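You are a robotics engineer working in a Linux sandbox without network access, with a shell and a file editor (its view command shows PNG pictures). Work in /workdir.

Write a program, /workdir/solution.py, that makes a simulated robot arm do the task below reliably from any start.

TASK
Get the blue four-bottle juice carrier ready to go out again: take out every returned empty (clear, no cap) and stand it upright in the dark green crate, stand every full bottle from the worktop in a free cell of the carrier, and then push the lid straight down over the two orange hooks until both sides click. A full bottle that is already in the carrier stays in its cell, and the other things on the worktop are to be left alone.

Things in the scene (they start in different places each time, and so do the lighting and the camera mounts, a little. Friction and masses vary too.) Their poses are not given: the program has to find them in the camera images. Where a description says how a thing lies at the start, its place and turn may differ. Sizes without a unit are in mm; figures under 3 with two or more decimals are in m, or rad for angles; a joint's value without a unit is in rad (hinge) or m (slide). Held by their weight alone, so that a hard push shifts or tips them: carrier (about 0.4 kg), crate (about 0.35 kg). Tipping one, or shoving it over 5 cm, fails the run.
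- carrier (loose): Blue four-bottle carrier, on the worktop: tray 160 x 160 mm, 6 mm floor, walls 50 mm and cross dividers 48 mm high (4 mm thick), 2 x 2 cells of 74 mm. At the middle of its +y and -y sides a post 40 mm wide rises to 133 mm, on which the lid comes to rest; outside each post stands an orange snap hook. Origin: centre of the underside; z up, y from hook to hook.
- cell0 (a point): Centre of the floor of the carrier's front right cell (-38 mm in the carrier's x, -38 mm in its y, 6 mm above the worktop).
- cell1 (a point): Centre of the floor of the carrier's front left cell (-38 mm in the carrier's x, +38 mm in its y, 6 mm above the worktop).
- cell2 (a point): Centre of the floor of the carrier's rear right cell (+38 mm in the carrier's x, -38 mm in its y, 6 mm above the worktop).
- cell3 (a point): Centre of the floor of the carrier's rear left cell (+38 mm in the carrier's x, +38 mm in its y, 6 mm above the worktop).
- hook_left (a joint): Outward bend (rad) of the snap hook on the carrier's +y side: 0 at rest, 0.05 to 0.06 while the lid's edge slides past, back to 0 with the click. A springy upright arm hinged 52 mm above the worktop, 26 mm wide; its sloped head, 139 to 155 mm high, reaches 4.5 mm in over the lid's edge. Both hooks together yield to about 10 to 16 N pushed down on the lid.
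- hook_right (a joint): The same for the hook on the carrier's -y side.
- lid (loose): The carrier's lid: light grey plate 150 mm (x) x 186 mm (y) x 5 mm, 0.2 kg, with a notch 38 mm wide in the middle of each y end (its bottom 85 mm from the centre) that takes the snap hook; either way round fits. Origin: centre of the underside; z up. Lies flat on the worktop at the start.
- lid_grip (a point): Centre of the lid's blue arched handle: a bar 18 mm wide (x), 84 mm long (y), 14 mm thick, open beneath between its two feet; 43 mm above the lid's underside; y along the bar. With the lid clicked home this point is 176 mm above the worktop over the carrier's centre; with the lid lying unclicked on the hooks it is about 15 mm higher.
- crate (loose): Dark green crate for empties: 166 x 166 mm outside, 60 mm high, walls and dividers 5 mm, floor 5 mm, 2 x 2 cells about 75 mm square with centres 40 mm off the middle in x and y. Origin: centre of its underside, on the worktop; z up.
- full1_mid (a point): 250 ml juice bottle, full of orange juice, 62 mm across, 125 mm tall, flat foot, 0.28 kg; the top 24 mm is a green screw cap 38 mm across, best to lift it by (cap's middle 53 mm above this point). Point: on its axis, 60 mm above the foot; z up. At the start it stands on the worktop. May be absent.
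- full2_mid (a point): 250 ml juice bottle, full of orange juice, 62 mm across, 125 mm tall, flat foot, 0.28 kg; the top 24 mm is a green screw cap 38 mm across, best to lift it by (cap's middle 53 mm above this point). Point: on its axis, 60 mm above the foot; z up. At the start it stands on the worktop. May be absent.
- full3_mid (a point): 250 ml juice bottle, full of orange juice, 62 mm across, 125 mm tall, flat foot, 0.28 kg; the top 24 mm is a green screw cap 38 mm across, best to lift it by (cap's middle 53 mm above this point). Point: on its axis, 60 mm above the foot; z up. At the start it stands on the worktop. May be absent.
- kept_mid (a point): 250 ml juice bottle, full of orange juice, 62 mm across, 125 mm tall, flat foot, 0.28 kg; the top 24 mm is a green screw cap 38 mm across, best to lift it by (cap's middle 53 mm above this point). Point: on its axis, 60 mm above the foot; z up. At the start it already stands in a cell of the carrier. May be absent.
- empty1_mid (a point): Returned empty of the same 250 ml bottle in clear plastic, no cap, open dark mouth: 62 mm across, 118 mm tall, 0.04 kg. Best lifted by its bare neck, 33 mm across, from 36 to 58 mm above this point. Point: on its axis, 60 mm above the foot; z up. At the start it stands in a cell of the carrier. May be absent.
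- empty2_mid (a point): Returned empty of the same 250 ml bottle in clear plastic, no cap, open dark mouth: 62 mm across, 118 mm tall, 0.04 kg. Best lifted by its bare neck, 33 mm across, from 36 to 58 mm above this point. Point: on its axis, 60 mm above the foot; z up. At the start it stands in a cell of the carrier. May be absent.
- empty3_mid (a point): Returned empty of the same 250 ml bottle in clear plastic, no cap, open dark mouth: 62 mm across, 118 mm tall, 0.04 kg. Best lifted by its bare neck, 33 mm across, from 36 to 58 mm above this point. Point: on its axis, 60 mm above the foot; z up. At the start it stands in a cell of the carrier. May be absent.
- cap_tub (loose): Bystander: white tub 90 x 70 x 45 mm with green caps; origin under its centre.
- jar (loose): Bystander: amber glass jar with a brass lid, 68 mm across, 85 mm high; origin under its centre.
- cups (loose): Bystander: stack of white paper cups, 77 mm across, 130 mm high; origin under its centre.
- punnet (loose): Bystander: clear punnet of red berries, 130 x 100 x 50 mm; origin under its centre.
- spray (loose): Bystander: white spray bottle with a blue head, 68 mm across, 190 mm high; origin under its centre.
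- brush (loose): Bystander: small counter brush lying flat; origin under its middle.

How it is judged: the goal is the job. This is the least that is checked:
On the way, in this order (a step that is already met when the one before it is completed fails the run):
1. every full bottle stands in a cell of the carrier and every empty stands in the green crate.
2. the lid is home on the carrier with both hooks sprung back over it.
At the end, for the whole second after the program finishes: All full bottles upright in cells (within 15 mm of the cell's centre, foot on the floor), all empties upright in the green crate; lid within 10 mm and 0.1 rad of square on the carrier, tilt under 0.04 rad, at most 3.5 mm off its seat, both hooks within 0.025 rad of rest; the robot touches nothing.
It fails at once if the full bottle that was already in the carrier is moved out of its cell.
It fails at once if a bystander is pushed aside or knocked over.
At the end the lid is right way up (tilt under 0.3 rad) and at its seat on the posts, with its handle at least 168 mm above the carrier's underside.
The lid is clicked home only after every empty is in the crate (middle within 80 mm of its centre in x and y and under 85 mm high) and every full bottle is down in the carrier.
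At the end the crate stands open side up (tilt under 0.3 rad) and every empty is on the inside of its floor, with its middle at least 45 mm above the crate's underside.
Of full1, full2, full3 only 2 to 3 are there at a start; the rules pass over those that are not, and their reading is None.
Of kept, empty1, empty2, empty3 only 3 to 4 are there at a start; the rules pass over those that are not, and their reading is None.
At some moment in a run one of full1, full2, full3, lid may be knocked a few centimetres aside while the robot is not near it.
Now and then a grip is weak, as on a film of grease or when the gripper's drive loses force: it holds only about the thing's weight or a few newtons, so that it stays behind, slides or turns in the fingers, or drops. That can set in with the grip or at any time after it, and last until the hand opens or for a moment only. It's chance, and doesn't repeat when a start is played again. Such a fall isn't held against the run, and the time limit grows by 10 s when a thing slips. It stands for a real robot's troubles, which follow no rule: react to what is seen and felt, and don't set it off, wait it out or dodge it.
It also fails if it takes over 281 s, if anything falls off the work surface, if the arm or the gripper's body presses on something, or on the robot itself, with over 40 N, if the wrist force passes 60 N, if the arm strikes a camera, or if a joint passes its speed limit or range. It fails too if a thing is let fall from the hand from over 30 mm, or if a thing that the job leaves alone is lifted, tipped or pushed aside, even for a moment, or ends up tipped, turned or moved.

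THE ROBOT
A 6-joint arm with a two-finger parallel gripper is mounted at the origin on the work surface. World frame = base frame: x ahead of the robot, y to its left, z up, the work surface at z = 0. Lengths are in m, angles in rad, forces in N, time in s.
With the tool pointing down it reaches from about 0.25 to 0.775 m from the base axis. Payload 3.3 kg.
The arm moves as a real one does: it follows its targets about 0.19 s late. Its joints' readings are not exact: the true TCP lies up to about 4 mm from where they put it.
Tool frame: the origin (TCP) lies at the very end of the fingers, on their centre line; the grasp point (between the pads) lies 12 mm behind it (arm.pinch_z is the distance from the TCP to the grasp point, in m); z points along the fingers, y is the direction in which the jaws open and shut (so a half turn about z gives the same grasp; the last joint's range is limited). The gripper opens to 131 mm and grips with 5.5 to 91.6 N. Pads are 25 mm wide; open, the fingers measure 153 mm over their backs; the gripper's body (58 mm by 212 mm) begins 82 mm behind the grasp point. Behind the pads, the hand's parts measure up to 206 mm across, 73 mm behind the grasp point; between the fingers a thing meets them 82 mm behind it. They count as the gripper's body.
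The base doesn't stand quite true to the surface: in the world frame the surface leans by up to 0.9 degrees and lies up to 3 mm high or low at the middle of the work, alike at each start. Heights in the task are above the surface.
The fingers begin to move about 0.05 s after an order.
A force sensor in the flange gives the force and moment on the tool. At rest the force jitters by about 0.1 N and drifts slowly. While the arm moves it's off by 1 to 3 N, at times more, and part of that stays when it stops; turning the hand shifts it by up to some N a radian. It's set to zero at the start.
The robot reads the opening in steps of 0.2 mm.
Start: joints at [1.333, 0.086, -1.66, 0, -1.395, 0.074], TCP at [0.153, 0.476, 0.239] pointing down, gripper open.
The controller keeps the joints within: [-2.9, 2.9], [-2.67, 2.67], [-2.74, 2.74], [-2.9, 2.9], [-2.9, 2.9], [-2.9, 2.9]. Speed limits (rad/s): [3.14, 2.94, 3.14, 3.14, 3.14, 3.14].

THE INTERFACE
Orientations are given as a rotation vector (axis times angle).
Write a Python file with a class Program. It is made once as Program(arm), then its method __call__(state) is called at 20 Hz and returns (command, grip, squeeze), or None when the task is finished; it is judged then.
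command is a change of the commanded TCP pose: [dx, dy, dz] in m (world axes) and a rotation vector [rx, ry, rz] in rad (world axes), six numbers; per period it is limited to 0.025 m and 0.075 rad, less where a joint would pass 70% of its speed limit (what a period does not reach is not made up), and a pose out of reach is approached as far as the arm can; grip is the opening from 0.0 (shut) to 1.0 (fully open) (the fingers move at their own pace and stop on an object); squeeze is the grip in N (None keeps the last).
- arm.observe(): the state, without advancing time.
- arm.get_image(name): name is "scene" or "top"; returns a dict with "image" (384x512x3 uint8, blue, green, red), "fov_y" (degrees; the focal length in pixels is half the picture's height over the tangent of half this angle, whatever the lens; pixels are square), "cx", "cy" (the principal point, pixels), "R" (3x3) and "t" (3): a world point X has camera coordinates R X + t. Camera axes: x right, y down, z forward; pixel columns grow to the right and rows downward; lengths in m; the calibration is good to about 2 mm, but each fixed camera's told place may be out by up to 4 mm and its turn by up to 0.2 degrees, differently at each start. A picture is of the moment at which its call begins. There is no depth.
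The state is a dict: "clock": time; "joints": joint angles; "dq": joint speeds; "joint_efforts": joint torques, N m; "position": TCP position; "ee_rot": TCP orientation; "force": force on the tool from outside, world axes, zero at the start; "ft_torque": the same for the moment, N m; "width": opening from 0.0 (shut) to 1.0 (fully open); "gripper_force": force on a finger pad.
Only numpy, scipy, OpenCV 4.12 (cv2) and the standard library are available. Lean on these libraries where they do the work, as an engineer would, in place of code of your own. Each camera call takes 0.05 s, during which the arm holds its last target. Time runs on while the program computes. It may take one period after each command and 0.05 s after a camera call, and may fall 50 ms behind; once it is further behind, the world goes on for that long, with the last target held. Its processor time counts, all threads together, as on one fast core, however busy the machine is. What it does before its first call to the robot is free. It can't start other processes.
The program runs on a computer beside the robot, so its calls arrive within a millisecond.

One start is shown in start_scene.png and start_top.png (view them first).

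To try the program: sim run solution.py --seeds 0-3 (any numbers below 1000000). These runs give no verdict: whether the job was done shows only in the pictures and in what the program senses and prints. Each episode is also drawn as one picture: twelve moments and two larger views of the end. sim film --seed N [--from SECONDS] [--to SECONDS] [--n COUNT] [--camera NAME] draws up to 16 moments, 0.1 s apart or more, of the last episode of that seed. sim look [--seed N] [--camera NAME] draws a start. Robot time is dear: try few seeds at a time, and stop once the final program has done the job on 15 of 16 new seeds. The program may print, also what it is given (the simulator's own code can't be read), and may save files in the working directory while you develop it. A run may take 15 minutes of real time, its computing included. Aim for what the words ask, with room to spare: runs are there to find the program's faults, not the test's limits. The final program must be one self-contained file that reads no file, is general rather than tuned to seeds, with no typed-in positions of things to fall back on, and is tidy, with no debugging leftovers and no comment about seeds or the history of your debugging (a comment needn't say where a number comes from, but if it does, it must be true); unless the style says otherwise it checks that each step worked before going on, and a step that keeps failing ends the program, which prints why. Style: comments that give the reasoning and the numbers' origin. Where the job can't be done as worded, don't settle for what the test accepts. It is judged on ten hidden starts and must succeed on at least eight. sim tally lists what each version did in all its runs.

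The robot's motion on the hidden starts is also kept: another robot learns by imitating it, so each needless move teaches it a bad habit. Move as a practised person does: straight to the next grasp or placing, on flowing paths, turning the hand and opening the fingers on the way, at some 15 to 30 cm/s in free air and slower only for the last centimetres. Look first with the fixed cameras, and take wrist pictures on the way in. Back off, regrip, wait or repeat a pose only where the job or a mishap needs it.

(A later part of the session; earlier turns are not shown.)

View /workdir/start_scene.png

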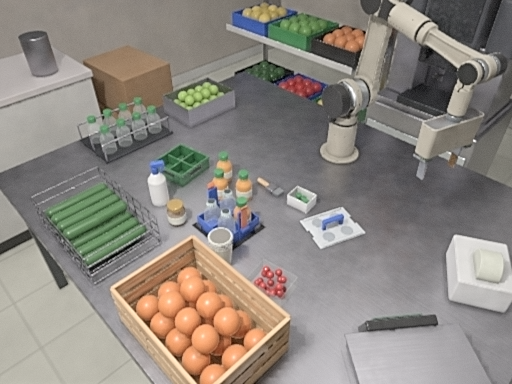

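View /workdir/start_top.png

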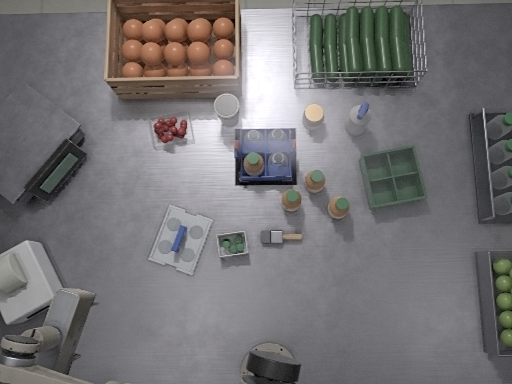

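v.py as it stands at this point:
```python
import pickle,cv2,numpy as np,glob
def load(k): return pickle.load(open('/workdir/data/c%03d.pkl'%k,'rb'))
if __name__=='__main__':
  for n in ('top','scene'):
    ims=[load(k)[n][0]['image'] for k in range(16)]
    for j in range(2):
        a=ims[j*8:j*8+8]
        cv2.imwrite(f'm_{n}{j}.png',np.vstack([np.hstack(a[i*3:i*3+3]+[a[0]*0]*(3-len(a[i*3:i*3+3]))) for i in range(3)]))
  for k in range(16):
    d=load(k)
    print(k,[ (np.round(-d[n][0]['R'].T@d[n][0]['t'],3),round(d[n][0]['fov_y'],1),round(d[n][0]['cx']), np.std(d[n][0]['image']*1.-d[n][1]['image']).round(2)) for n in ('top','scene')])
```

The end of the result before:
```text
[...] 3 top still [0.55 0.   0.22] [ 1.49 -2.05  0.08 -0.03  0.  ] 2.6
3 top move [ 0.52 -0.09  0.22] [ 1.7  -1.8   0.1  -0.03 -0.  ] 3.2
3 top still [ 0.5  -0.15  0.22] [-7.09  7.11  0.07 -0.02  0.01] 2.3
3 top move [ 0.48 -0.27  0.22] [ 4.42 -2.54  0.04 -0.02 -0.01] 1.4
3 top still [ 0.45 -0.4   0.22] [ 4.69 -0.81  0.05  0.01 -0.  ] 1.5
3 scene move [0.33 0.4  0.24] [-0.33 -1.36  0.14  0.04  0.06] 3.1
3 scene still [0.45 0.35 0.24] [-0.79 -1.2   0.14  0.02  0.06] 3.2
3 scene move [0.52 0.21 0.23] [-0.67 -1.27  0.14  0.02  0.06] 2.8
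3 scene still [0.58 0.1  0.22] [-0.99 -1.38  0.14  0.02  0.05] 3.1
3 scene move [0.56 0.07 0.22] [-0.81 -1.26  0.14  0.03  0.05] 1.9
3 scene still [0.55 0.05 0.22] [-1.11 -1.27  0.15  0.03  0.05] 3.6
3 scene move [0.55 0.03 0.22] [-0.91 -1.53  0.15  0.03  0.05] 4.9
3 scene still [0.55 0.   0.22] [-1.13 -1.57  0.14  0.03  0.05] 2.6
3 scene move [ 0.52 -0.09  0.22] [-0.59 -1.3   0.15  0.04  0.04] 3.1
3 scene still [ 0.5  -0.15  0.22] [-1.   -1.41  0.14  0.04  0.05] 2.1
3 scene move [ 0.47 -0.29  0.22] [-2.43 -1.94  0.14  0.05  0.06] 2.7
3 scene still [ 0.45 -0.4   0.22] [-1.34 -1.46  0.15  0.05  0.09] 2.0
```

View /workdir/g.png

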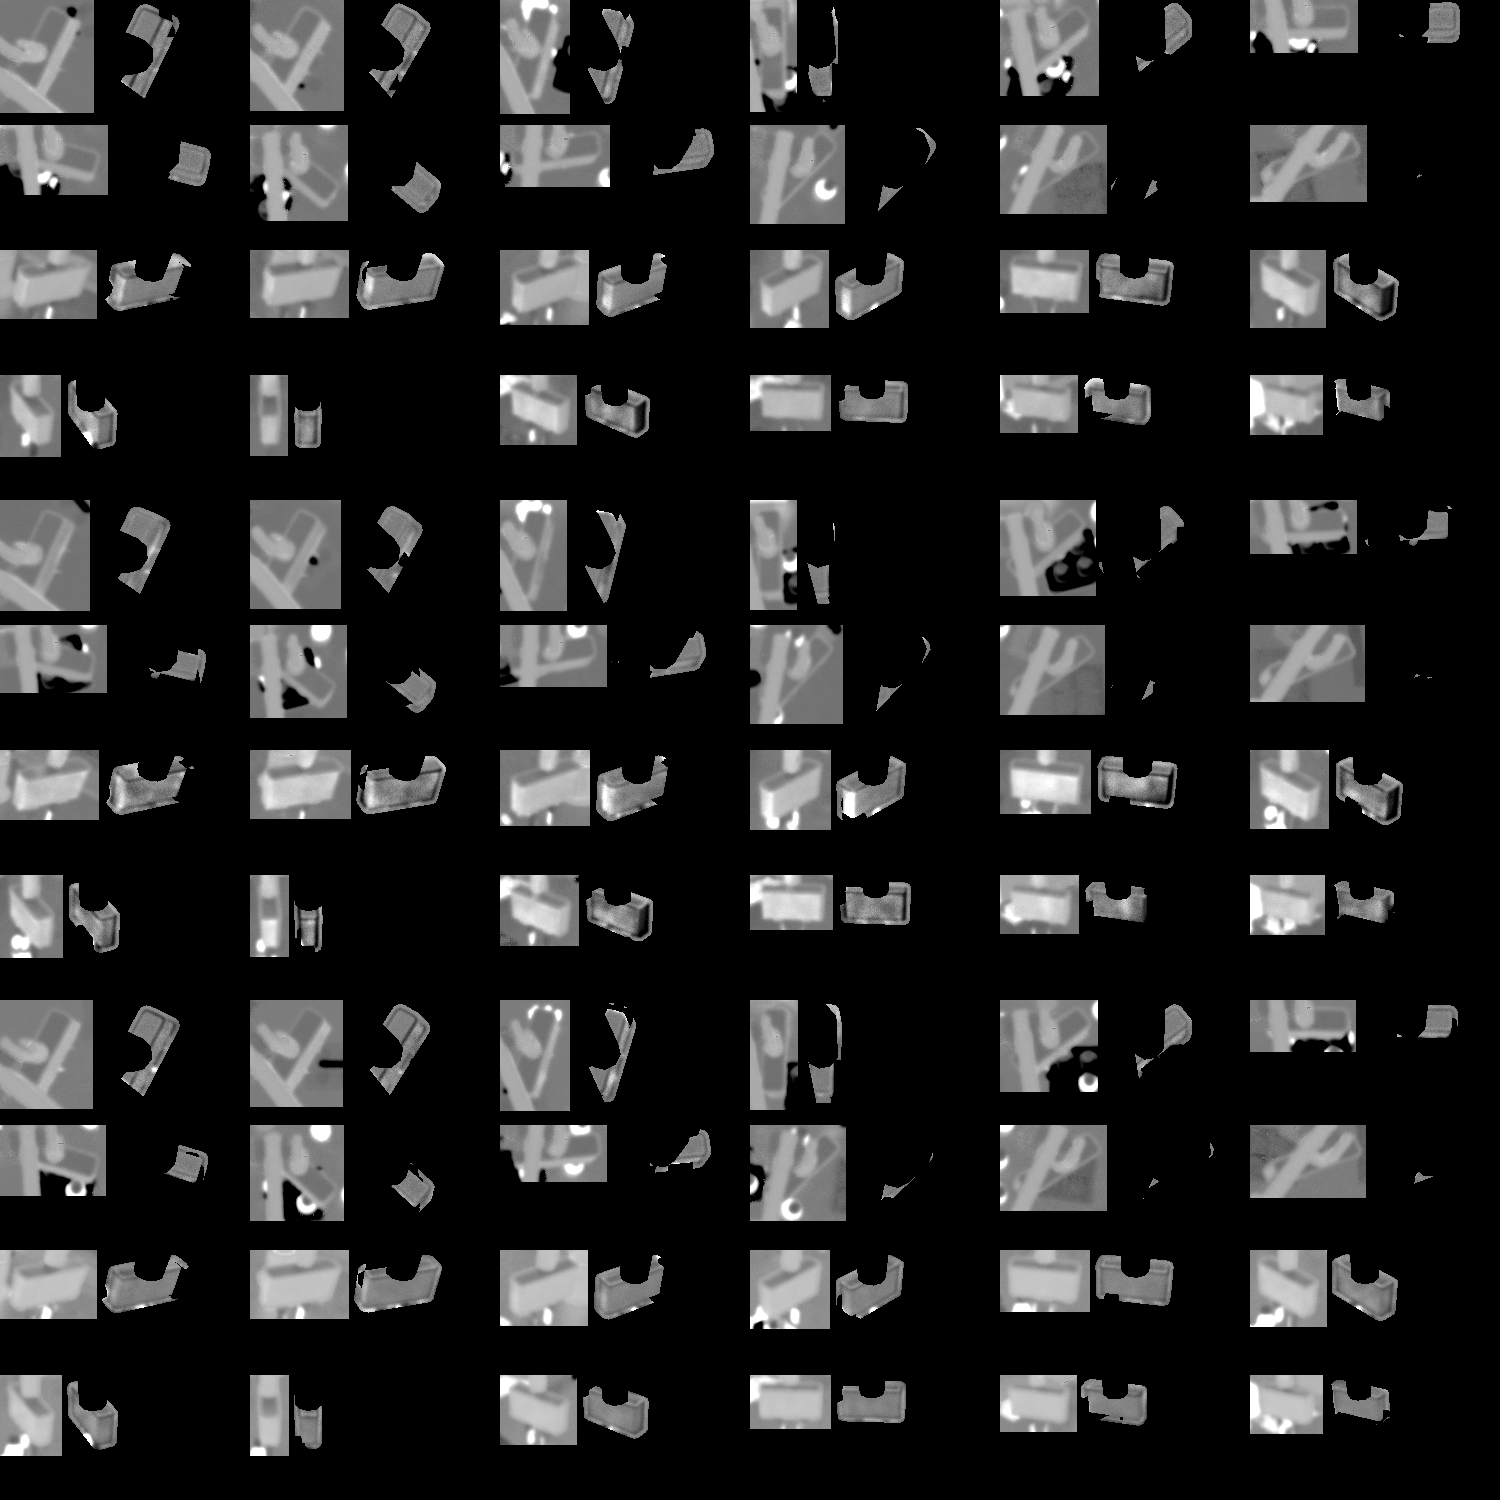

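```bash
cd /workdir; cat > p_vision.py <<'E'
from dataclasses import dataclass

import cv2
import numpy as np
from scipy.spatial.transform import Rotation

cv2.setNumThreads(1)

UP = np.array([0.0, 0.0, 1.0])
QUADRANTS = np.array([[-1, -1], [-1, 1], [1, -1], [1, 1]])


def surface(xy):
    xy = np.asarray(xy)
    return -0.0003 + 0.0047 * xy[..., 1]


def turn(yaw):
    c, s = np.cos(yaw), np.sin(yaw)
    return np.array([[c, -s], [s, c]])


def place(pose, local):
    return np.asarray(local) @ turn(pose[2]).T + pose[:2]


def at(xy, height):
    xy = np.asarray(xy, float)
    return np.concatenate([xy, (surface(xy) + height)[..., None]], axis=-1)


def dist(a, b):
    return np.linalg.norm(np.asarray(a)[..., :2] - np.asarray(b)[..., :2], axis=-1)


def grid(*axes):
    return np.stack(np.meshgrid(*axes, indexing="ij"), axis=-1)


class View:
    def __init__(self, shot, shift=(0.0, 0.0)):
        self.R, self.t = shot["R"], shot["t"]
        self.eye = -self.R.T @ self.t
        image = shot["image"]
        self.focal = image.shape[0] / 2 / np.tan(np.radians(shot["fov_y"]) / 2)
        self.centre = np.array([shot["cx"], shot["cy"]]) + shift
        grey = np.median(self.sample(image, at(grid(np.linspace(0.25, 0.75, 15), np.linspace(-0.5, 0.5, 30)), 0.0)), axis=(0, 1))
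        b, g, r = (c * np.float32(100.0 / m) for c, m in zip(cv2.split(image), grey))
        self.luma = 0.114 * b + 0.587 * g + 0.299 * r
        self.b, self.g = b, g
        self.green_excess = g - (r + b) / 2
        self.warmth = r - b
        light = cv2.GaussianBlur(self.luma, (0, 0), 1.3) + 15
        self.green = (g - np.maximum(r, b)) / light
        self.blue = (b - np.maximum(r, g)) / light
        self.orange = np.minimum(r - g, (r - b) / 2) / light

    def project(self, points):
        q = points @ self.R.T + self.t
        return self.centre + self.focal * q[..., :2] / q[..., 2:]

    def lift(self, pixels, height):
        uv = (np.asarray(pixels) - self.centre) / self.focal
        ray = np.concatenate([uv, np.ones_like(uv[..., :1])], axis=-1) @ self.R
        xy = np.zeros_like(uv)
        for _ in range(2):
            xy = self.eye[:2] + ray[..., :2] * ((surface(xy) + height - self.eye[2]) / ray[..., 2])[..., None]
        return xy

    def sample(self, channel, points):
        uv = self.project(points).astype(np.float32)
        flat = uv.reshape(-1, uv.shape[-2], 2)
        values = cv2.remap(channel, flat, None, cv2.INTER_LINEAR, borderMode=cv2.BORDER_REPLICATE)
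        return values.reshape(uv.shape[:-1] + channel.shape[2:])

    def blobs(self, mask, height, least):
        count, labels, stats, _ = cv2.connectedComponentsWithStats(mask.astype(np.uint8))
        found = []
        for k in range(1, count):
            x, y, w, h, area = stats[k]
            if area >= least:
                xy = self.lift(np.argwhere(labels[y:y + h, x:x + w] == k)[:, ::-1] + [x, y], height)
                if in_work_area(xy.mean(axis=0)):
                    found.append(xy)
        return sorted(found, key=len, reverse=True)


def in_work_area(xy):
    return xy[0] > 0.15 and 0.2 < np.hypot(*xy) < 0.87 and abs(xy[1]) < 0.60


# An outline is an array with one row per sample: x, y, height, outward normal x, y.
def rectangle(half_x, half_y, height, centre=(0, 0), skip=0.004, step=0.006):
    rows = []
    for side in (-1, 1):
        rows += [(side * half_x, y, height, side, 0) for y in spread(half_y - skip, step)]
        rows += [(x, side * half_y, height, 0, side) for x in spread(half_x - skip, step)]
    return np.array(rows) + [*centre, 0, 0, 0]


def spread(half, step):
    return np.linspace(-half, half, int(2 * half / step) + 2)


def circle(radius, height, centre=(0, 0), count=24):
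    a = np.arange(count) * 2 * np.pi / count
    return np.c_[centre[0] + radius * np.cos(a), centre[1] + radius * np.sin(a), np.full(count, height), np.cos(a), np.sin(a)]


PROFILE_STEP = 0.0005


def edge_scores(view, edges, pose, moves, raised=0.0):
    total, count = 0.0, 0
    for outline, channel, sign, contrast in edges:
        arm = outline[:, :2] @ turn(pose[2]).T
        normal = outline[:, 3:] @ turn(pose[2]).T
        lever = arm[:, 0] * normal[:, 1] - arm[:, 1] * normal[:, 0]
        along = moves @ (np.c_[normal, lever].T / PROFILE_STEP)
        reach = int(np.abs(along).max()) + 4
        offsets = np.arange(-reach, reach + 1) * PROFILE_STEP
        xy = (pose[:2] + arm)[:, None] + normal[:, None] * offsets[:, None]
        profile = view.sample(getattr(view, channel), at(xy, outline[:, 2:3] + raised))
        step = profile[:, 6:] - profile[:, :-6]
        step = (step * sign if sign else np.abs(step))
        response = step / (np.abs(step) + contrast)
        index = (along + (reach - 2.5)).astype(np.intp) + np.arange(len(outline)) * response.shape[1]
        total = total + response.ravel()[index].sum(axis=1)
        count += len(outline)
    return total / count


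def fit(view, edges, pose, span, yaw_span=0.0, raised=0.0, rounds=3):
    pose = np.array(pose, float)
    for _ in range(rounds):
        shifts = np.linspace(-span, span, 11)
        moves = grid(shifts, shifts, np.linspace(-yaw_span, yaw_span, 7) if yaw_span else [0.0]).reshape(-1, 3)
        scores = edge_scores(view, edges, pose, moves, raised)
        pose += moves[scores.argmax()]
        span, yaw_span = span / 3, yaw_span / 3
    return pose, scores.max()


def cell_rims(pitch, half, height):
    return np.vstack([rectangle(half, half, height, q * pitch) for q in QUADRANTS])


CARRIER_EDGES = [(cell_rims(0.039, 0.037, 0.049), "b", 1, 15), (rectangle(0.080, 0.080, 0.050), "b", -1, 15)]
CRATE_EDGES = [(cell_rims(0.04025, 0.03775, 0.060), "g", 1, 10), (rectangle(0.083, 0.083, 0.060), "green_excess", -1, 5)]
_plate = rectangle(0.075, 0.093, 0.005)
_plate[np.abs(_plate[:, 0]) < 0.019, 1] *= 0.085 / 0.093
LID_EDGES = [(_plate, "luma", 0, 15),
             (np.vstack([circle(0.021, 0.005, q * 0.038) for q in QUADRANTS]), "luma", 1, 5),
             (rectangle(0.009, 0.042, 0.047, skip=0.002, step=0.003), "warmth", 1, 15)]
MOUTH_EDGES = [(circle(0.0125, 0.118), "luma", 1, 15)]


def find_tray(view, mask, edges, height):
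    best = None, 0.0
    for xy in view.blobs(mask, height, 600)[:2]:
        centre = cv2.minAreaRect(xy.astype(np.float32))[0]
        tries = [fit(view, edges, [*centre, yaw], 0.015, 0.09, rounds=1) for yaw in np.arange(-4, 5) * np.pi / 18]
        found = fit(view, edges, max(tries, key=lambda t: t[1])[0], 0.005, 0.04)
        best = max(best, found, key=lambda t: t[1])
    return best


def find_carrier(view):
    pose, score = find_tray(view, view.blue > 0.2, CARRIER_EDGES, 0.04)
    if pose is not None:
        hooks = [view.sample(view.orange, at(place(pose, [[0, 0.086], [0, -0.086]] @ turn(a)), 0.15)).min() for a in (0, np.pi / 2)]
        pose[2] += np.pi / 2 * np.argmax(hooks)
    return pose, score


def find_crate(view):
    return find_tray(view, view.green > 0.1, CRATE_EDGES, 0.05)


def find_lid(view, raised=0.0):
    best = None, 0.0
    for xy in view.blobs(view.blue > 0.2, 0.04 + raised, 60):
        if len(xy) < 600:
            axis = np.linalg.eigh(np.cov(xy.T))[1][:, 0]
            found = fit(view, LID_EDGES, [*xy.mean(axis=0), np.arctan2(axis[1], axis[0])], 0.010, 0.12, raised)
            best = max(best, found, key=lambda t: t[1])
    return best


def find_caps(view, floor=0.0):
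    caps = []
    for xy in view.blobs(view.green > 0.12, 0.116 + floor, 40):
        if len(xy) < 260:
            centre = xy.mean(axis=0)
            ring = at(centre + circle(0.024, 0)[:, :2], 0.085 + floor)
            juice = np.mean(view.sample(view.orange, ring) > 0.1)
            patch = centre + grid(*[np.linspace(-0.03, 0.03, 31)] * 2)
            g = view.sample(view.green_excess, at(patch, 0.116 + floor))
            w = np.clip(g / np.percentile(g, 90) * 2.5 - 0.75, 0, 1)
            caps.append(((patch * w[..., None]).sum(axis=(0, 1)) / w.sum(), juice, len(xy), w.sum() * 4))
    return caps
E
cat > t1.py <<'E'
from p_vision import *
from v import load
import time
np.set_printoptions(precision=4,suppress=True,linewidth=200)
def draw(im,v,edges,pose,s,raised=0):
    for o,*_ in edges:
        for q in (v.project(at(place(pose,o[:,:2]),o[:,2]+raised))+.5)*s-.5: cv2.circle(im,tuple((q*16).round().astype(int)),10,(0,0,255),-1,cv2.LINE_AA,4)
if __name__=='__main__':
  tiles=[]
  for k in range(16):
    d=load(k); t=time.time(); v=View(d['top'][0]); t1=time.time(); v2=View(d['top'][1])
    ca=find_carrier(v); cr=find_crate(v); li=find_lid(v); caps=find_caps(v)
    print(k,'%.3f %.3f'%(t1-t,time.time()-t1),*['%s %.2f d%s'%(a[0],a[1],((a[0]-b[0])*1e3).round(1)) for a,b in [(ca,find_carrier(v2)),(cr,find_crate(v2)),(li,find_lid(v2))]])
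    print('    ',[(c[0].round(3).tolist(),round(c[1],2).item(),c[2],int(c[3])) for c in caps])
    ms=[fit(v,MOUTH_EDGES,[*c,0],.009,raised=.006) for c in place(ca[0],QUADRANTS*.039)]
    print('    ',[(((m[0][:2]-ca[0][:2])@turn(ca[0][2])*1e3).round(1).tolist(),round(float(m[1]),2)) for m in ms])
    s=4; im=cv2.resize(d['top'][0]['image'],None,fx=s,fy=s,interpolation=cv2.INTER_CUBIC)
    for e,p in [(CARRIER_EDGES,ca),(CRATE_EDGES,cr),(LID_EDGES,li)]: draw(im,v,e,p[0],s)
    for m in ms: draw(im,v,MOUTH_EDGES,m[0],s,.006)
    for c in caps: draw(im,v,[(circle(.019,.125),)],np.r_[c[0],0],s)
    for p in (ca,cr,li):
        u,w=(v.project(at(p[0][:2],.04))*s).astype(int); tiles.append(im[w-150:w+150,u-150:u+150])
  for j in range(2): cv2.imwrite('g%d.png'%j,np.vstack([np.hstack(tiles[j*24+i:j*24+i+6]) for i in range(0,24,6)]))
E
python3 t1.py
```

View /workdir/g0.png

```text
0 0.010 0.189 [ 0.5608  0.136  -0.2464] 0.32 d[-0.3  0.1  1.5] [ 0.4671 -0.4231  0.0885] 0.47 d[0.  0.1 0. ] [ 0.4557  0.4596 -1.3978] 0.47 d[ 0.   0.  -1.8]
     [([0.363, 0.127], 0.0, 245, 1878), ([0.522, -0.269], 0.5, 109, 1186), ([0.637, -0.168], 0.5, 104, 1162), ([0.591, 0.088], 0.5, 95, 1082)]
     [([-33.0, -36.5], 0.7), ([-33.5, 43.3], 0.31), ([35.8, -35.3], 0.21), ([41.8, 36.2], 0.7)]
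1 0.008 0.148 [0.5883 0.0259 1.7876] 0.17 d[ -26.7   -6.7 1563.8] [ 0.4742 -0.417  -0.0389] 0.44 d[-0.2 -0.2 -3. ] [ 0.5201  0.4265 -0.8985] 0.60 d[0. 0. 0.]
     [([0.395, 0.126], 0.0, 258, 1963), ([0.688, -0.184], 0.5, 107, 1252), ([0.647, 0.075], 0.46, 101, 1127), ([0.442, -0.104], 0.5, 88, 1119), ([0.374, -0.202], 0.5, 88, 1100)]
     [([-25.4, -37.5], 0.21), ([-36.2, 39.8], 0.14), ([48.2, -38.2], 0.14), ([42.3, 41.8], 0.17)]
2 0.004 0.132 [ 0.5803  0.018  -0.2031] 0.30 d[-0.3  0.1  0. ] [ 0.4951 -0.3594 -0.1805] 0.49 d[-0.   0.  -1.5] [0.5181 0.359  2.8574] 0.53 d[ 0.   0.2 -0.4]
     [([0.391, 0.11], 0.0, 249, 1852), ([0.566, -0.181], 0.54, 103, 1145), ([0.67, -0.156], 0.5, 100, 1177), ([0.457, -0.179], 0.54, 100, 1118)]
     [([-37.0, -37.6], 0.72), ([-39.4, 39.1], 0.7), ([45.6, -35.2], 0.27), ([41.1, 36.8], 0.71)]
3 0.007 0.142 [0.5653 0.0109 0.0374] 0.38 d[ 0.1 -0.3  5.9] [ 0.522  -0.3821 -0.1386] 0.51 d[0.2 0.2 1.5] [0.4774 0.3416 3.1576] 0.45 d[-0.4  0.1  6.1]
     [([0.681, -0.189], 0.5, 116, 1161), ([0.45, -0.167], 0.46, 116, 1121), ([0.56, -0.169], 0.46, 113, 1135), ([0.531, -0.028], 0.5, 105, 1074)]
     [([-35.0, -34.7], 0.12), ([-26.9, 36.3], 0.26), ([36.8, -38.1], 0.71), ([39.3, 35.2], 0.67)]
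4 0.005 0.146 [ 0.6337 -0.0149 -0.2149] 0.32 d[-0.  -0.2 -3. ] [ 0.4569 -0.3126 -0.1327] 0.56 d[-0.1  0.1  1.5] [ 0.5844  0.36   -1.4556] 0.51 d[0. 0. 0.]
     [([0.384, 0.107], 0.0, 243, 1929), ([0.658, -0.179], 0.46, 105, 1225), ([0.608, 0.031], 0.46, 104, 1178), ([0.51, -0.146], 0.46, 103, 1185)]
     [([-35.4, -34.1], 0.71), ([-46.9, 34.8], 0.2), ([42.8, -43.3], 0.13), ([39.7, 36.9], 0.69)]
5 0.006 0.149 [ 0.5791 -0.0745 -0.1131] 0.27 d[0.1 0.1 5.9] [ 0.4688  0.4504 -0.1849] 0.55 d[-0.1 -0.2  1.5] [ 0.3697 -0.2629 -1.2707] 0.58 d[ 0.2 -0.1 -1.3]
     [([0.536, -0.237], 0.46, 125, 1201), ([0.681, -0.217], 0.46, 117, 1230), ([0.538, -0.107], 0.5, 108, 1135)]
     [([-37.4, -33.6], 0.11), ([-27.7, 53.2], 0.27), ([37.1, -40.4], 0.71), ([36.3, 37.7], 0.7)]
6 0.005 0.157 [ 0.5608  0.0817 -0.0526] 0.17 d[ 0.6 12.7  0. ] [ 0.5634  0.3164 -0.0659] 0.41 d[-0.1  0.1  0. ] [ 0.4232 -0.4181 -2.3471] 0.50 d[0.2 0.2 2.3]
     [([0.384, 0.155], 0.0, 213, 1916), ([0.597, 0.012], 0.46, 105, 1102), ([0.563, -0.105], 0.46, 100, 1167), ([0.563, -0.204], 0.46, 100, 1167), ([0.432, -0.068], 0.42, 94, 1121)]
     [([-26.9, -33.4], 0.4), ([-39.2, 43.6], 0.37), ([46.6, -34.6], 0.26), ([35.0, 43.2], 0.27)]
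7 0.005 0.162 [ 0.4753  0.1084 -0.1342] 0.46 d[-0.1  0.  -1.5] [ 0.4872 -0.4232  0.1297] 0.49 d[ 0.1 -0.1  0.4] [0.3786 0.4525 2.9975] 0.57 d[-0.1  0.2 -0.5]
     [([0.259, 0.141], 0.0, 228, 1730), ([0.45, -0.202], 0.46, 112, 1119), ([0.542, -0.261], 0.5, 109, 1145), ([0.622, -0.193], 0.5, 102, 1156)]
     [([-39.4, -36.2], 0.6), ([-41.8, 33.2], 0.07), ([38.4, -40.9], 0.64), ([39.9, 35.3], 0.65)]
8 0.005 0.153 [ 0.6705 -0.0196  0.1416] 0.21 d[-0.5 -0.1 -3. ] [ 0.5194  0.257  -0.0541] 0.45 d[0.4 0.  0. ] [ 0.5092 -0.2621 -2.3413] 0.56 d[0. 0. 0.]
     [([0.476, -0.073], 0.46, 100, 1101), ([0.653, -0.183], 0.54, 98, 1147), ([0.641, -0.064], 0.54, 98, 1132)]
     [([-37.9, -42.8], 0.12), ([-35.4, 36.3], 0.66), ([42.2, -30.4], 0.27), ([42.6, 35.7], 0.64)]
9 0.005 0.162 [0.6621 0.0424 0.1323] 0.18 d[ 0.1 -0.  -6.3] [0.5184 0.4346 0.1656] 0.47 d[-0.2 -0.3  1.5] [ 0.5106 -0.3716 -2.1818] 0.54 d[ 0.1 -0.3 -2.5]
     [([0.361, 0.126], 0.0, 247, 1871), ([0.623, -0.216], 0.5, 110, 1180), ([0.678, -0.137], 0.5, 108, 1185), ([0.508, -0.083], 0.5, 104, 1112), ([0.615, 0.074], 0.5, 103, 1097)]
     [([-42.4, -39.1], 0.68), ([-45.0, 41.2], 0.13), ([30.5, -41.9], 0.67), ([30.8, 34.8], 0.59)]
Traceback (most recent call last):
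  File "/workdir/t1.py", line 13, in <module>
    print(k,'%.3f %.3f'%(t1-t,time.time()-t1),*['%s %.2f d%s'%(a[0],a[1],((a[0]-b[0])*1e3).round(1)) for a,b in [(ca,find_carrier(v2)),(cr,find_crate(v2)),(li,find_lid(v2))]])
                                                                           ~~~~^~~~~
TypeError: unsupported operand type(s) for -: 'NoneType' and 'float'
```

```text
The path /workdir/g0.png does not exist. Please provide a valid path.
```

```bash
cd /workdir; cat > t2.py <<'E'
from p_vision import *
from v import load
rows=[]
for k in (0,2,3,7,1,6,10):
    d=load(k); v=View(d['top'][0]); im=np.mean([x['image'] for x in d['top']],0).astype('f4')
    xy=v.blobs(v.blue>.2,.04,100)[0]; print(len(xy)); p=find_carrier(v)[0] if k in (0,2,3,7) else np.r_[xy.mean(0),0]
    G=place(p,grid(*[np.linspace(.12,-.12,241)]*2))
    c=lambda x:cv2.cvtColor(x,8)
    t=[v.sample(im,at(G,0))*1.5,v.sample(im,at(G,.05))*1.5,v.sample(im,at(G,.15))*1.5,c(v.sample(v.b,at(G,.05))*1.7),c(v.sample(v.luma,at(G,.05))*2.5),c(v.sample(-v.warmth,at(G,.05))*2.5),c(v.sample(v.blue,at(G,.05))*300)]
    for x in t[:3]: x[::40,::4]=255;x[::4,::40]=255
    rows.append(np.hstack(t))
cv2.imwrite('g.png',np.vstack(rows).clip(0,255).astype('u1'))
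E
python3 t2.py
```

View /workdir/g.png

```text
1781
2033
1849
2340
1173
1088
454
```

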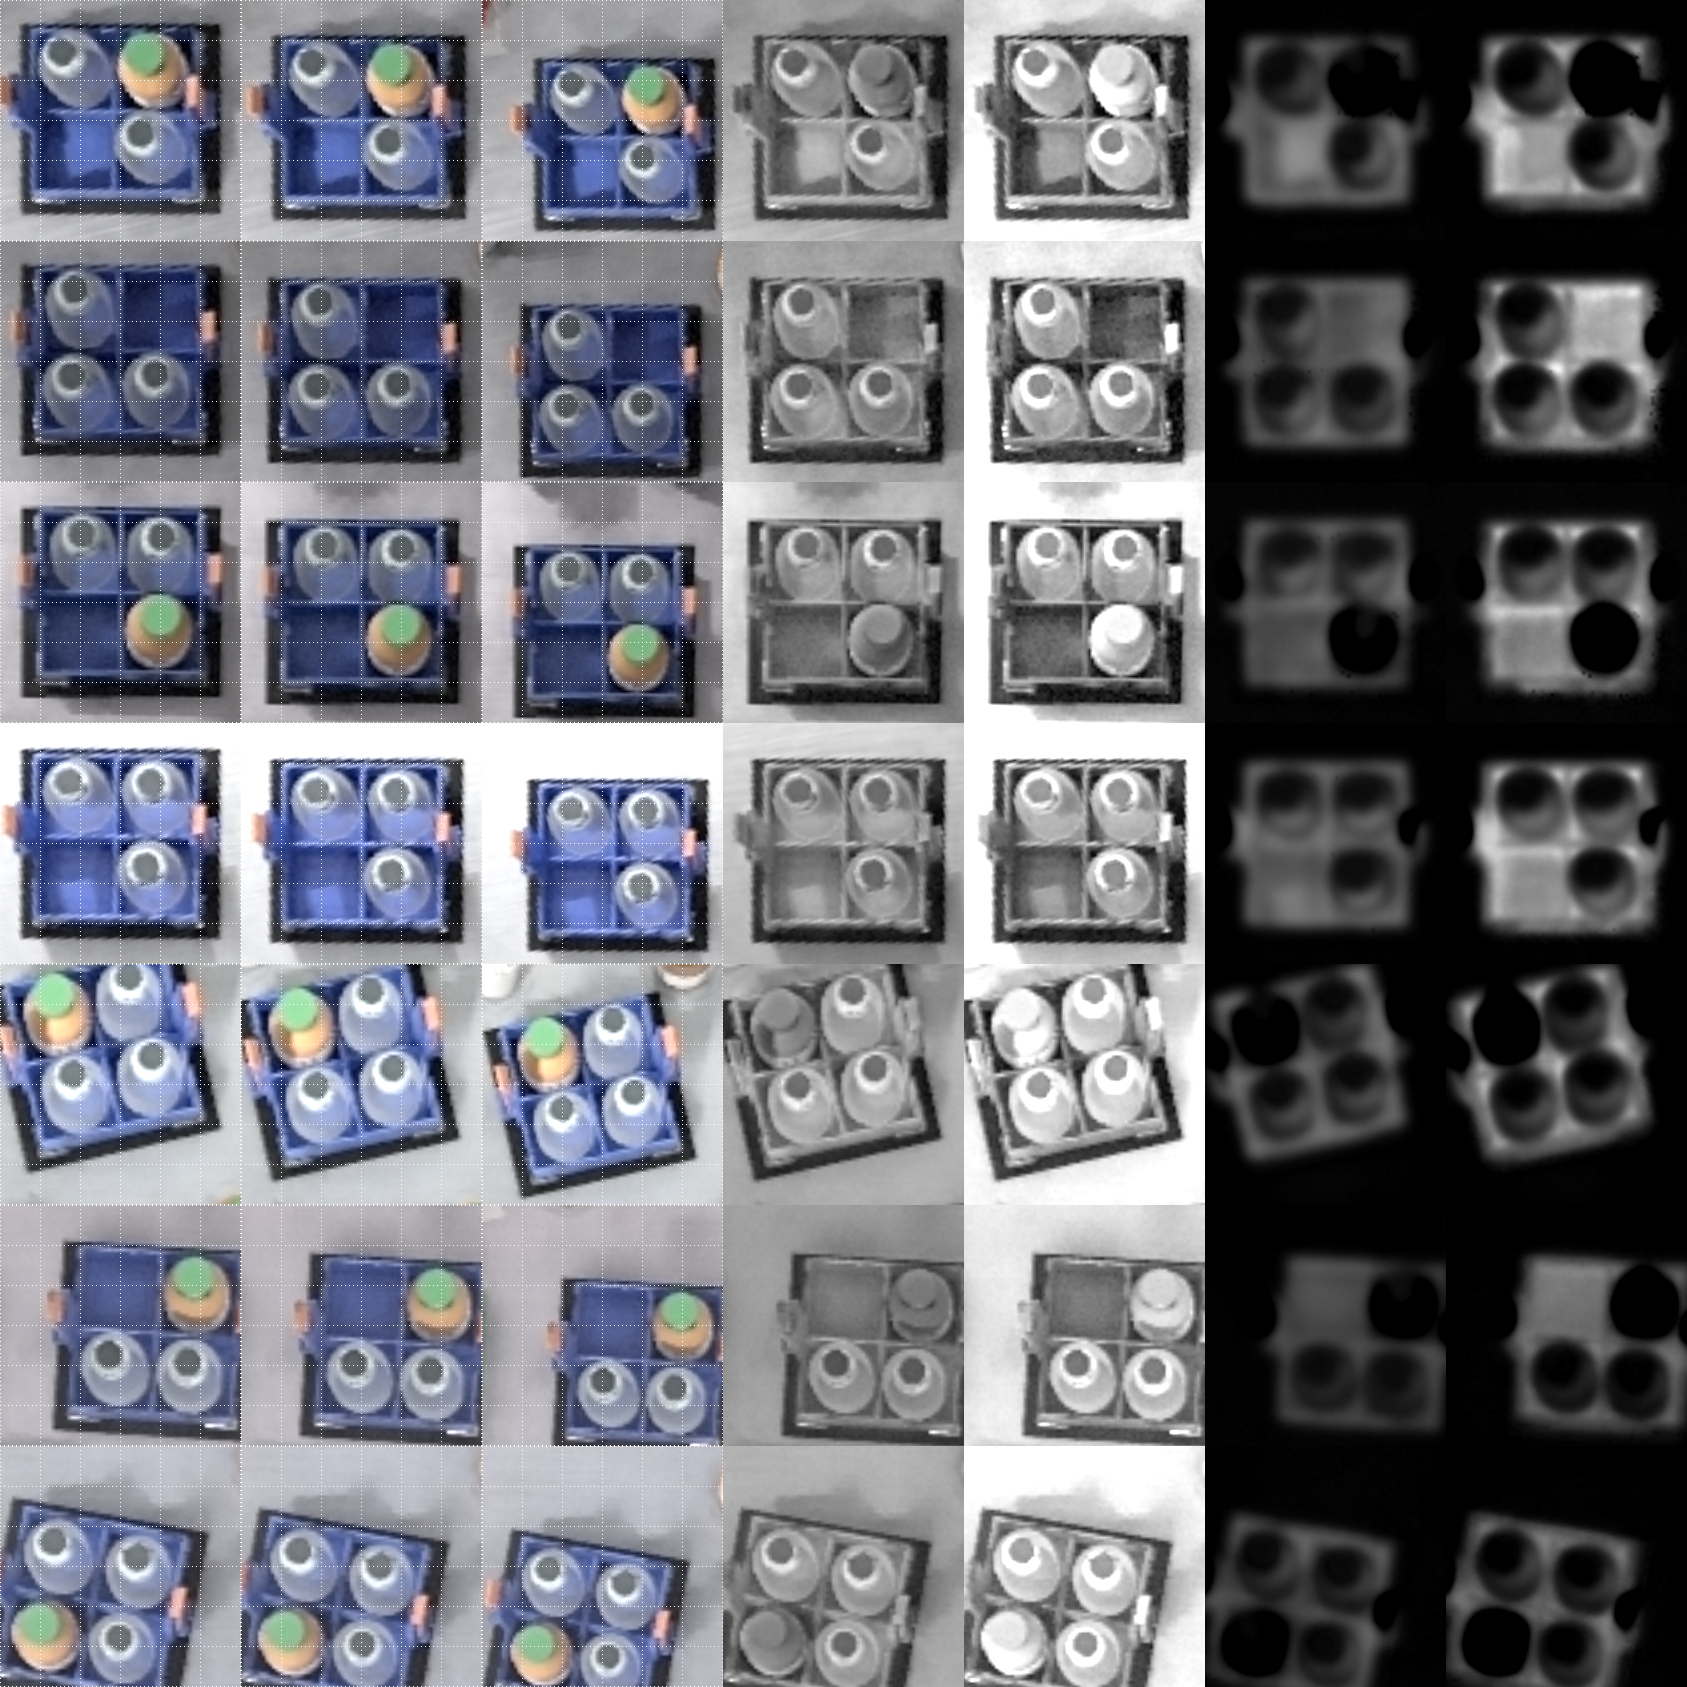

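```bash
cd /workdir; sed -i 's/find_tray(view, view.blue > 0.2, CARRIER_EDGES/find_tray(view, view.blue > 0.08, CARRIER_EDGES/' p_vision.py; cat > t3.py <<'E'
from p_vision import *
from v import load
np.set_printoptions(precision=1,suppress=True,linewidth=200)
for k in range(16):
    d=load(k); v=View(d['top'][0]); p,s=find_carrier(v); 
    if abs(p[2])>1.6: p[2]-=np.pi
    rel=lambda q:np.r_[(q[:2]-p[:2])@turn(p[2]),q[2]-p[2]]*1e3
    best=max([(fit(v,[(rectangle(a,b,.001),'luma',1,40)],p,.005,.03),a,b) for a in np.arange(.090,.098,.001) for b in np.arange(.097,.104,.001)],key=lambda t:t[0][1])
    hk=[]
    for sg in (1,-1):
        G=grid(np.linspace(-.025,.025,51),np.linspace(-.016,.016,33)+sg*.087); w=v.sample(v.warmth,at(place(p,G),.148)); w=np.clip(w/w.max()-.4,0,1); hk.append((G*w[...,None]).sum((0,1))/w.sum()*1e3)
    print(k,round(s,2),p*1e3,rel(best[0][0]),np.array(best[1:])*1e3,round(best[0][1],2),hk)
E
python3 t3.py; python3 t1.py | tail -20
```

View /workdir/g0.png

```text
0 0.32 [ 561.   135.5 -247.9] [1.  0.1 3.3] [ 95. 100.] 0.44 [array([ 0.9, 87. ]), array([  4.2, -85.6])]
1 0.23 [614.7  32.4 222.7] [ 2.1 -0.2  1.1] [ 95. 100.] 0.36 [array([ 3.2, 85.7]), array([  1.5, -89.4])]
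2 0.3 [ 580.4   17.9 -203.1] [ 1.3 -0.2 -1.1] [ 95. 100.] 0.43 [array([ 1.2, 87.3]), array([  2.2, -88.9])]
3 0.38 [565.2  11.1  33. ] [ 0.4 -0.8  3.3] [ 95. 100.] 0.45 [array([ 0.1, 86.9]), array([  2.4, -89.5])]
4 0.32 [ 633.8  -14.6 -210.5] [ 2.3  0.4 -5.6] [95. 99.] 0.37 [array([ 1.9, 87.4]), array([  3.2, -88.2])]
5 0.27 [ 578.6  -74.4 -110.1] [1.3 0.  4.4] [ 95. 100.] 0.38 [array([ 3. , 87.4]), array([  1.1, -88.9])]
6 0.28 [558.8  50.3 -71.9] [ 1.1  1.3 10. ] [95. 99.] 0.41 [array([-0.7, 88.6]), array([  3.7, -86.1])]
7 0.46 [ 475.3  108.3 -132.7] [-0.8 -0.2 -2.2] [95. 99.] 0.5 [array([-0.1, 87.3]), array([  2., -88.])]
8 0.21 [670.8 -19.7 144.5] [ 1.6  0.9 -1.1] [95. 99.] 0.42 [array([ 1.6, 86.9]), array([  0.5, -88.2])]
9 0.18 [661.9  42.3 138.6] [-5.6 -0.8 -4.4] [95. 99.] 0.37 [array([-5.2, 87.4]), array([ -5.7, -88.8])]
10 0.31 [ 492.7   78.3 -180.5] [1.4 1.  1.1] [ 95. 100.] 0.41 [array([ 1.6, 87.5]), array([  2.6, -87.4])]
11 0.27 [ 571.2   64.9 -234.5] [1.4 0.9 1.1] [95. 99.] 0.45 [array([ 1.5, 88.4]), array([  2.7, -87.5])]
12 0.2 [ 621.4  145.7 -162.7] [ 0.9  2.1 -2.2] [95. 99.] 0.46 [array([ 1.1, 87.9]), array([  1.1, -87.2])]
13 0.26 [ 599.6   93.3 -121.9] [ 1.  -0.2  0. ] [ 95. 100.] 0.44 [array([ 1.6, 87.5]), array([  2.4, -88.2])]
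14 0.28 [567.8  91.5 180.5] [0.4 0.9 2.2] [ 95. 100.] 0.46 [array([ 0.2, 87.1]), array([  2. , -88.3])]
15 0.24 [ 525.5  151.6 -227.1] [-0.5  1.1  0. ] [ 95. 100.] 0.43 [array([ 1.3, 87.2]), array([  0.3, -88. ])]
     [([0.361, 0.126], 0.0, 247, 1871), ([0.623, -0.216], 0.5, 110, 1180), ([0.678, -0.137], 0.5, 108, 1185), ([0.508, -0.083], 0.5, 104, 1112), ([0.615, 0.074], 0.5, 103, 1097)]
     [([-42.4, -38.5], 0.68), ([-44.3, 41.4], 0.13), ([30.5, -41.9], 0.67), ([30.8, 34.9], 0.62)]
10 0.005 0.190 [ 0.4927  0.0783 -0.1805] 0.31 d[-0.1 -0.3  1.5] [ 0.5056 -0.3435  0.1356] 0.49 d[-0.1 -0.1  3. ] [0.5264 0.341  3.0436] 0.56 d[-0.1  0.  -1.6]
     [([0.278, 0.216], 0.0, 192, 1845), ([0.643, -0.101], 0.46, 98, 1186), ([0.462, 0.122], 0.46, 95, 1059), ([0.519, -0.122], 0.5, 91, 1124)]
     [([-37.5, -37.1], 0.72), ([-41.5, 39.6], 0.12), ([38.8, -40.3], 0.66), ([39.5, 38.5], 0.7)]
11 0.004 0.149 [ 0.5712  0.0649 -0.2345] 0.27 d[-9.6  2.1 -3. ] [ 0.5929  0.2794 -0.146 ] 0.46 d[0.3 0.1 3. ] [ 0.4204 -0.3978 -2.2629] 0.53 d[ 0.1  0.4 -3.3]
     [([0.311, 0.212], 0.0, 255, 1920), ([0.534, -0.205], 0.46, 101, 1135), ([0.587, -0.091], 0.5, 99, 1150), ([0.409, -0.095], 0.5, 90, 1073), ([0.527, 0.039], 0.5, 89, 1055)]
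     [([-48.2, -38.5], 0.14), ([-33.0, 47.4], 0.14), ([39.2, -39.1], 0.7), ([41.4, 37.5], 0.66)]
12 0.005 0.142 [ 0.6214  0.1457 -0.1627] 0.20 d[-7.9  1.5  1.5] [ 0.4576 -0.4688 -0.1608] 0.49 d[-0.2 -0.1  0. ] [ 0.4232  0.4447 -1.9835] 0.46 d[0.  0.2 1.4]
     [([0.399, 0.111], 0.0, 225, 1819), ([0.607, -0.259], 0.46, 104, 1149), ([0.64, -0.099], 0.5, 99, 1121), ([0.507, -0.152], 0.5, 99, 1088), ([0.669, 0.178], 0.5, 96, 1086)]
     [([-35.4, -37.4], 0.68), ([-36.7, 41.0], 0.66), ([39.8, -39.1], 0.67), ([30.1, 31.5], 0.17)]
13 0.005 0.151 [ 0.5996  0.0933 -0.1219] 0.26 d[-0.   0.2 -1.5] [ 0.5384 -0.2481 -0.1971] 0.39 d[-0.1 -0.4  0. ] [ 0.5463  0.4234 -1.397 ] 0.43 d[ 0.2 -0.3  1.6]
     [([0.383, 0.088], 0.0, 153, 1752), ([0.697, -0.13], 0.5, 95, 1164), ([0.565, -0.085], 0.54, 92, 1089), ([0.636, 0.047], 0.54, 82, 1028)]
     [([-40.0, -38.7], 0.64), ([-39.2, 37.2], 0.63), ([28.9, -45.3], 0.12), ([36.3, 39.7], 0.63)]
14 0.005 0.145 [0.5678 0.0915 0.1805] 0.28 d[-8.3 -1.1  7.4] [0.4094 0.468  0.0841] 0.47 d[ 0.  -0.2 -1.5] [ 0.3991 -0.4459 -2.0878] 0.50 d[ 0.2 -0.1  1.1]
     [([0.4, -0.26], 0.5, 106, 1108), ([0.618, 0.061], 0.54, 104, 1084), ([0.557, -0.258], 0.5, 100, 1130), ([0.666, -0.195], 0.54, 75, 1139)]
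     [([-40.1, -36.0], 0.64), ([-35.2, 39.7], 0.66), ([30.6, -42.6], 0.11), ([39.9, 39.6], 0.65)]
15 0.004 0.137 [ 0.5255  0.1516 -0.2271] 0.24 d[0.1 0.  1.1] [ 0.5488  0.4203 -0.0615] 0.40 d[ 0.2 -0.1  4.4] [ 0.5563  0.2381 -1.6916] 0.13 d[   8.5    9.  -245.3]
     [([0.303, 0.133], 0.0, 160, 1714), ([0.57, 0.18], 0.5, 75, 1029), ([0.533, -0.117], 0.42, 69, 1079), ([0.682, -0.213], 0.42, 55, 1118), ([0.486, -0.203], 0.46, 54, 1095)]
     [([-38.7, -36.9], 0.6), ([-39.3, 39.3], 0.56), ([37.1, -39.5], 0.62), ([38.6, 31.7], 0.09)]
```

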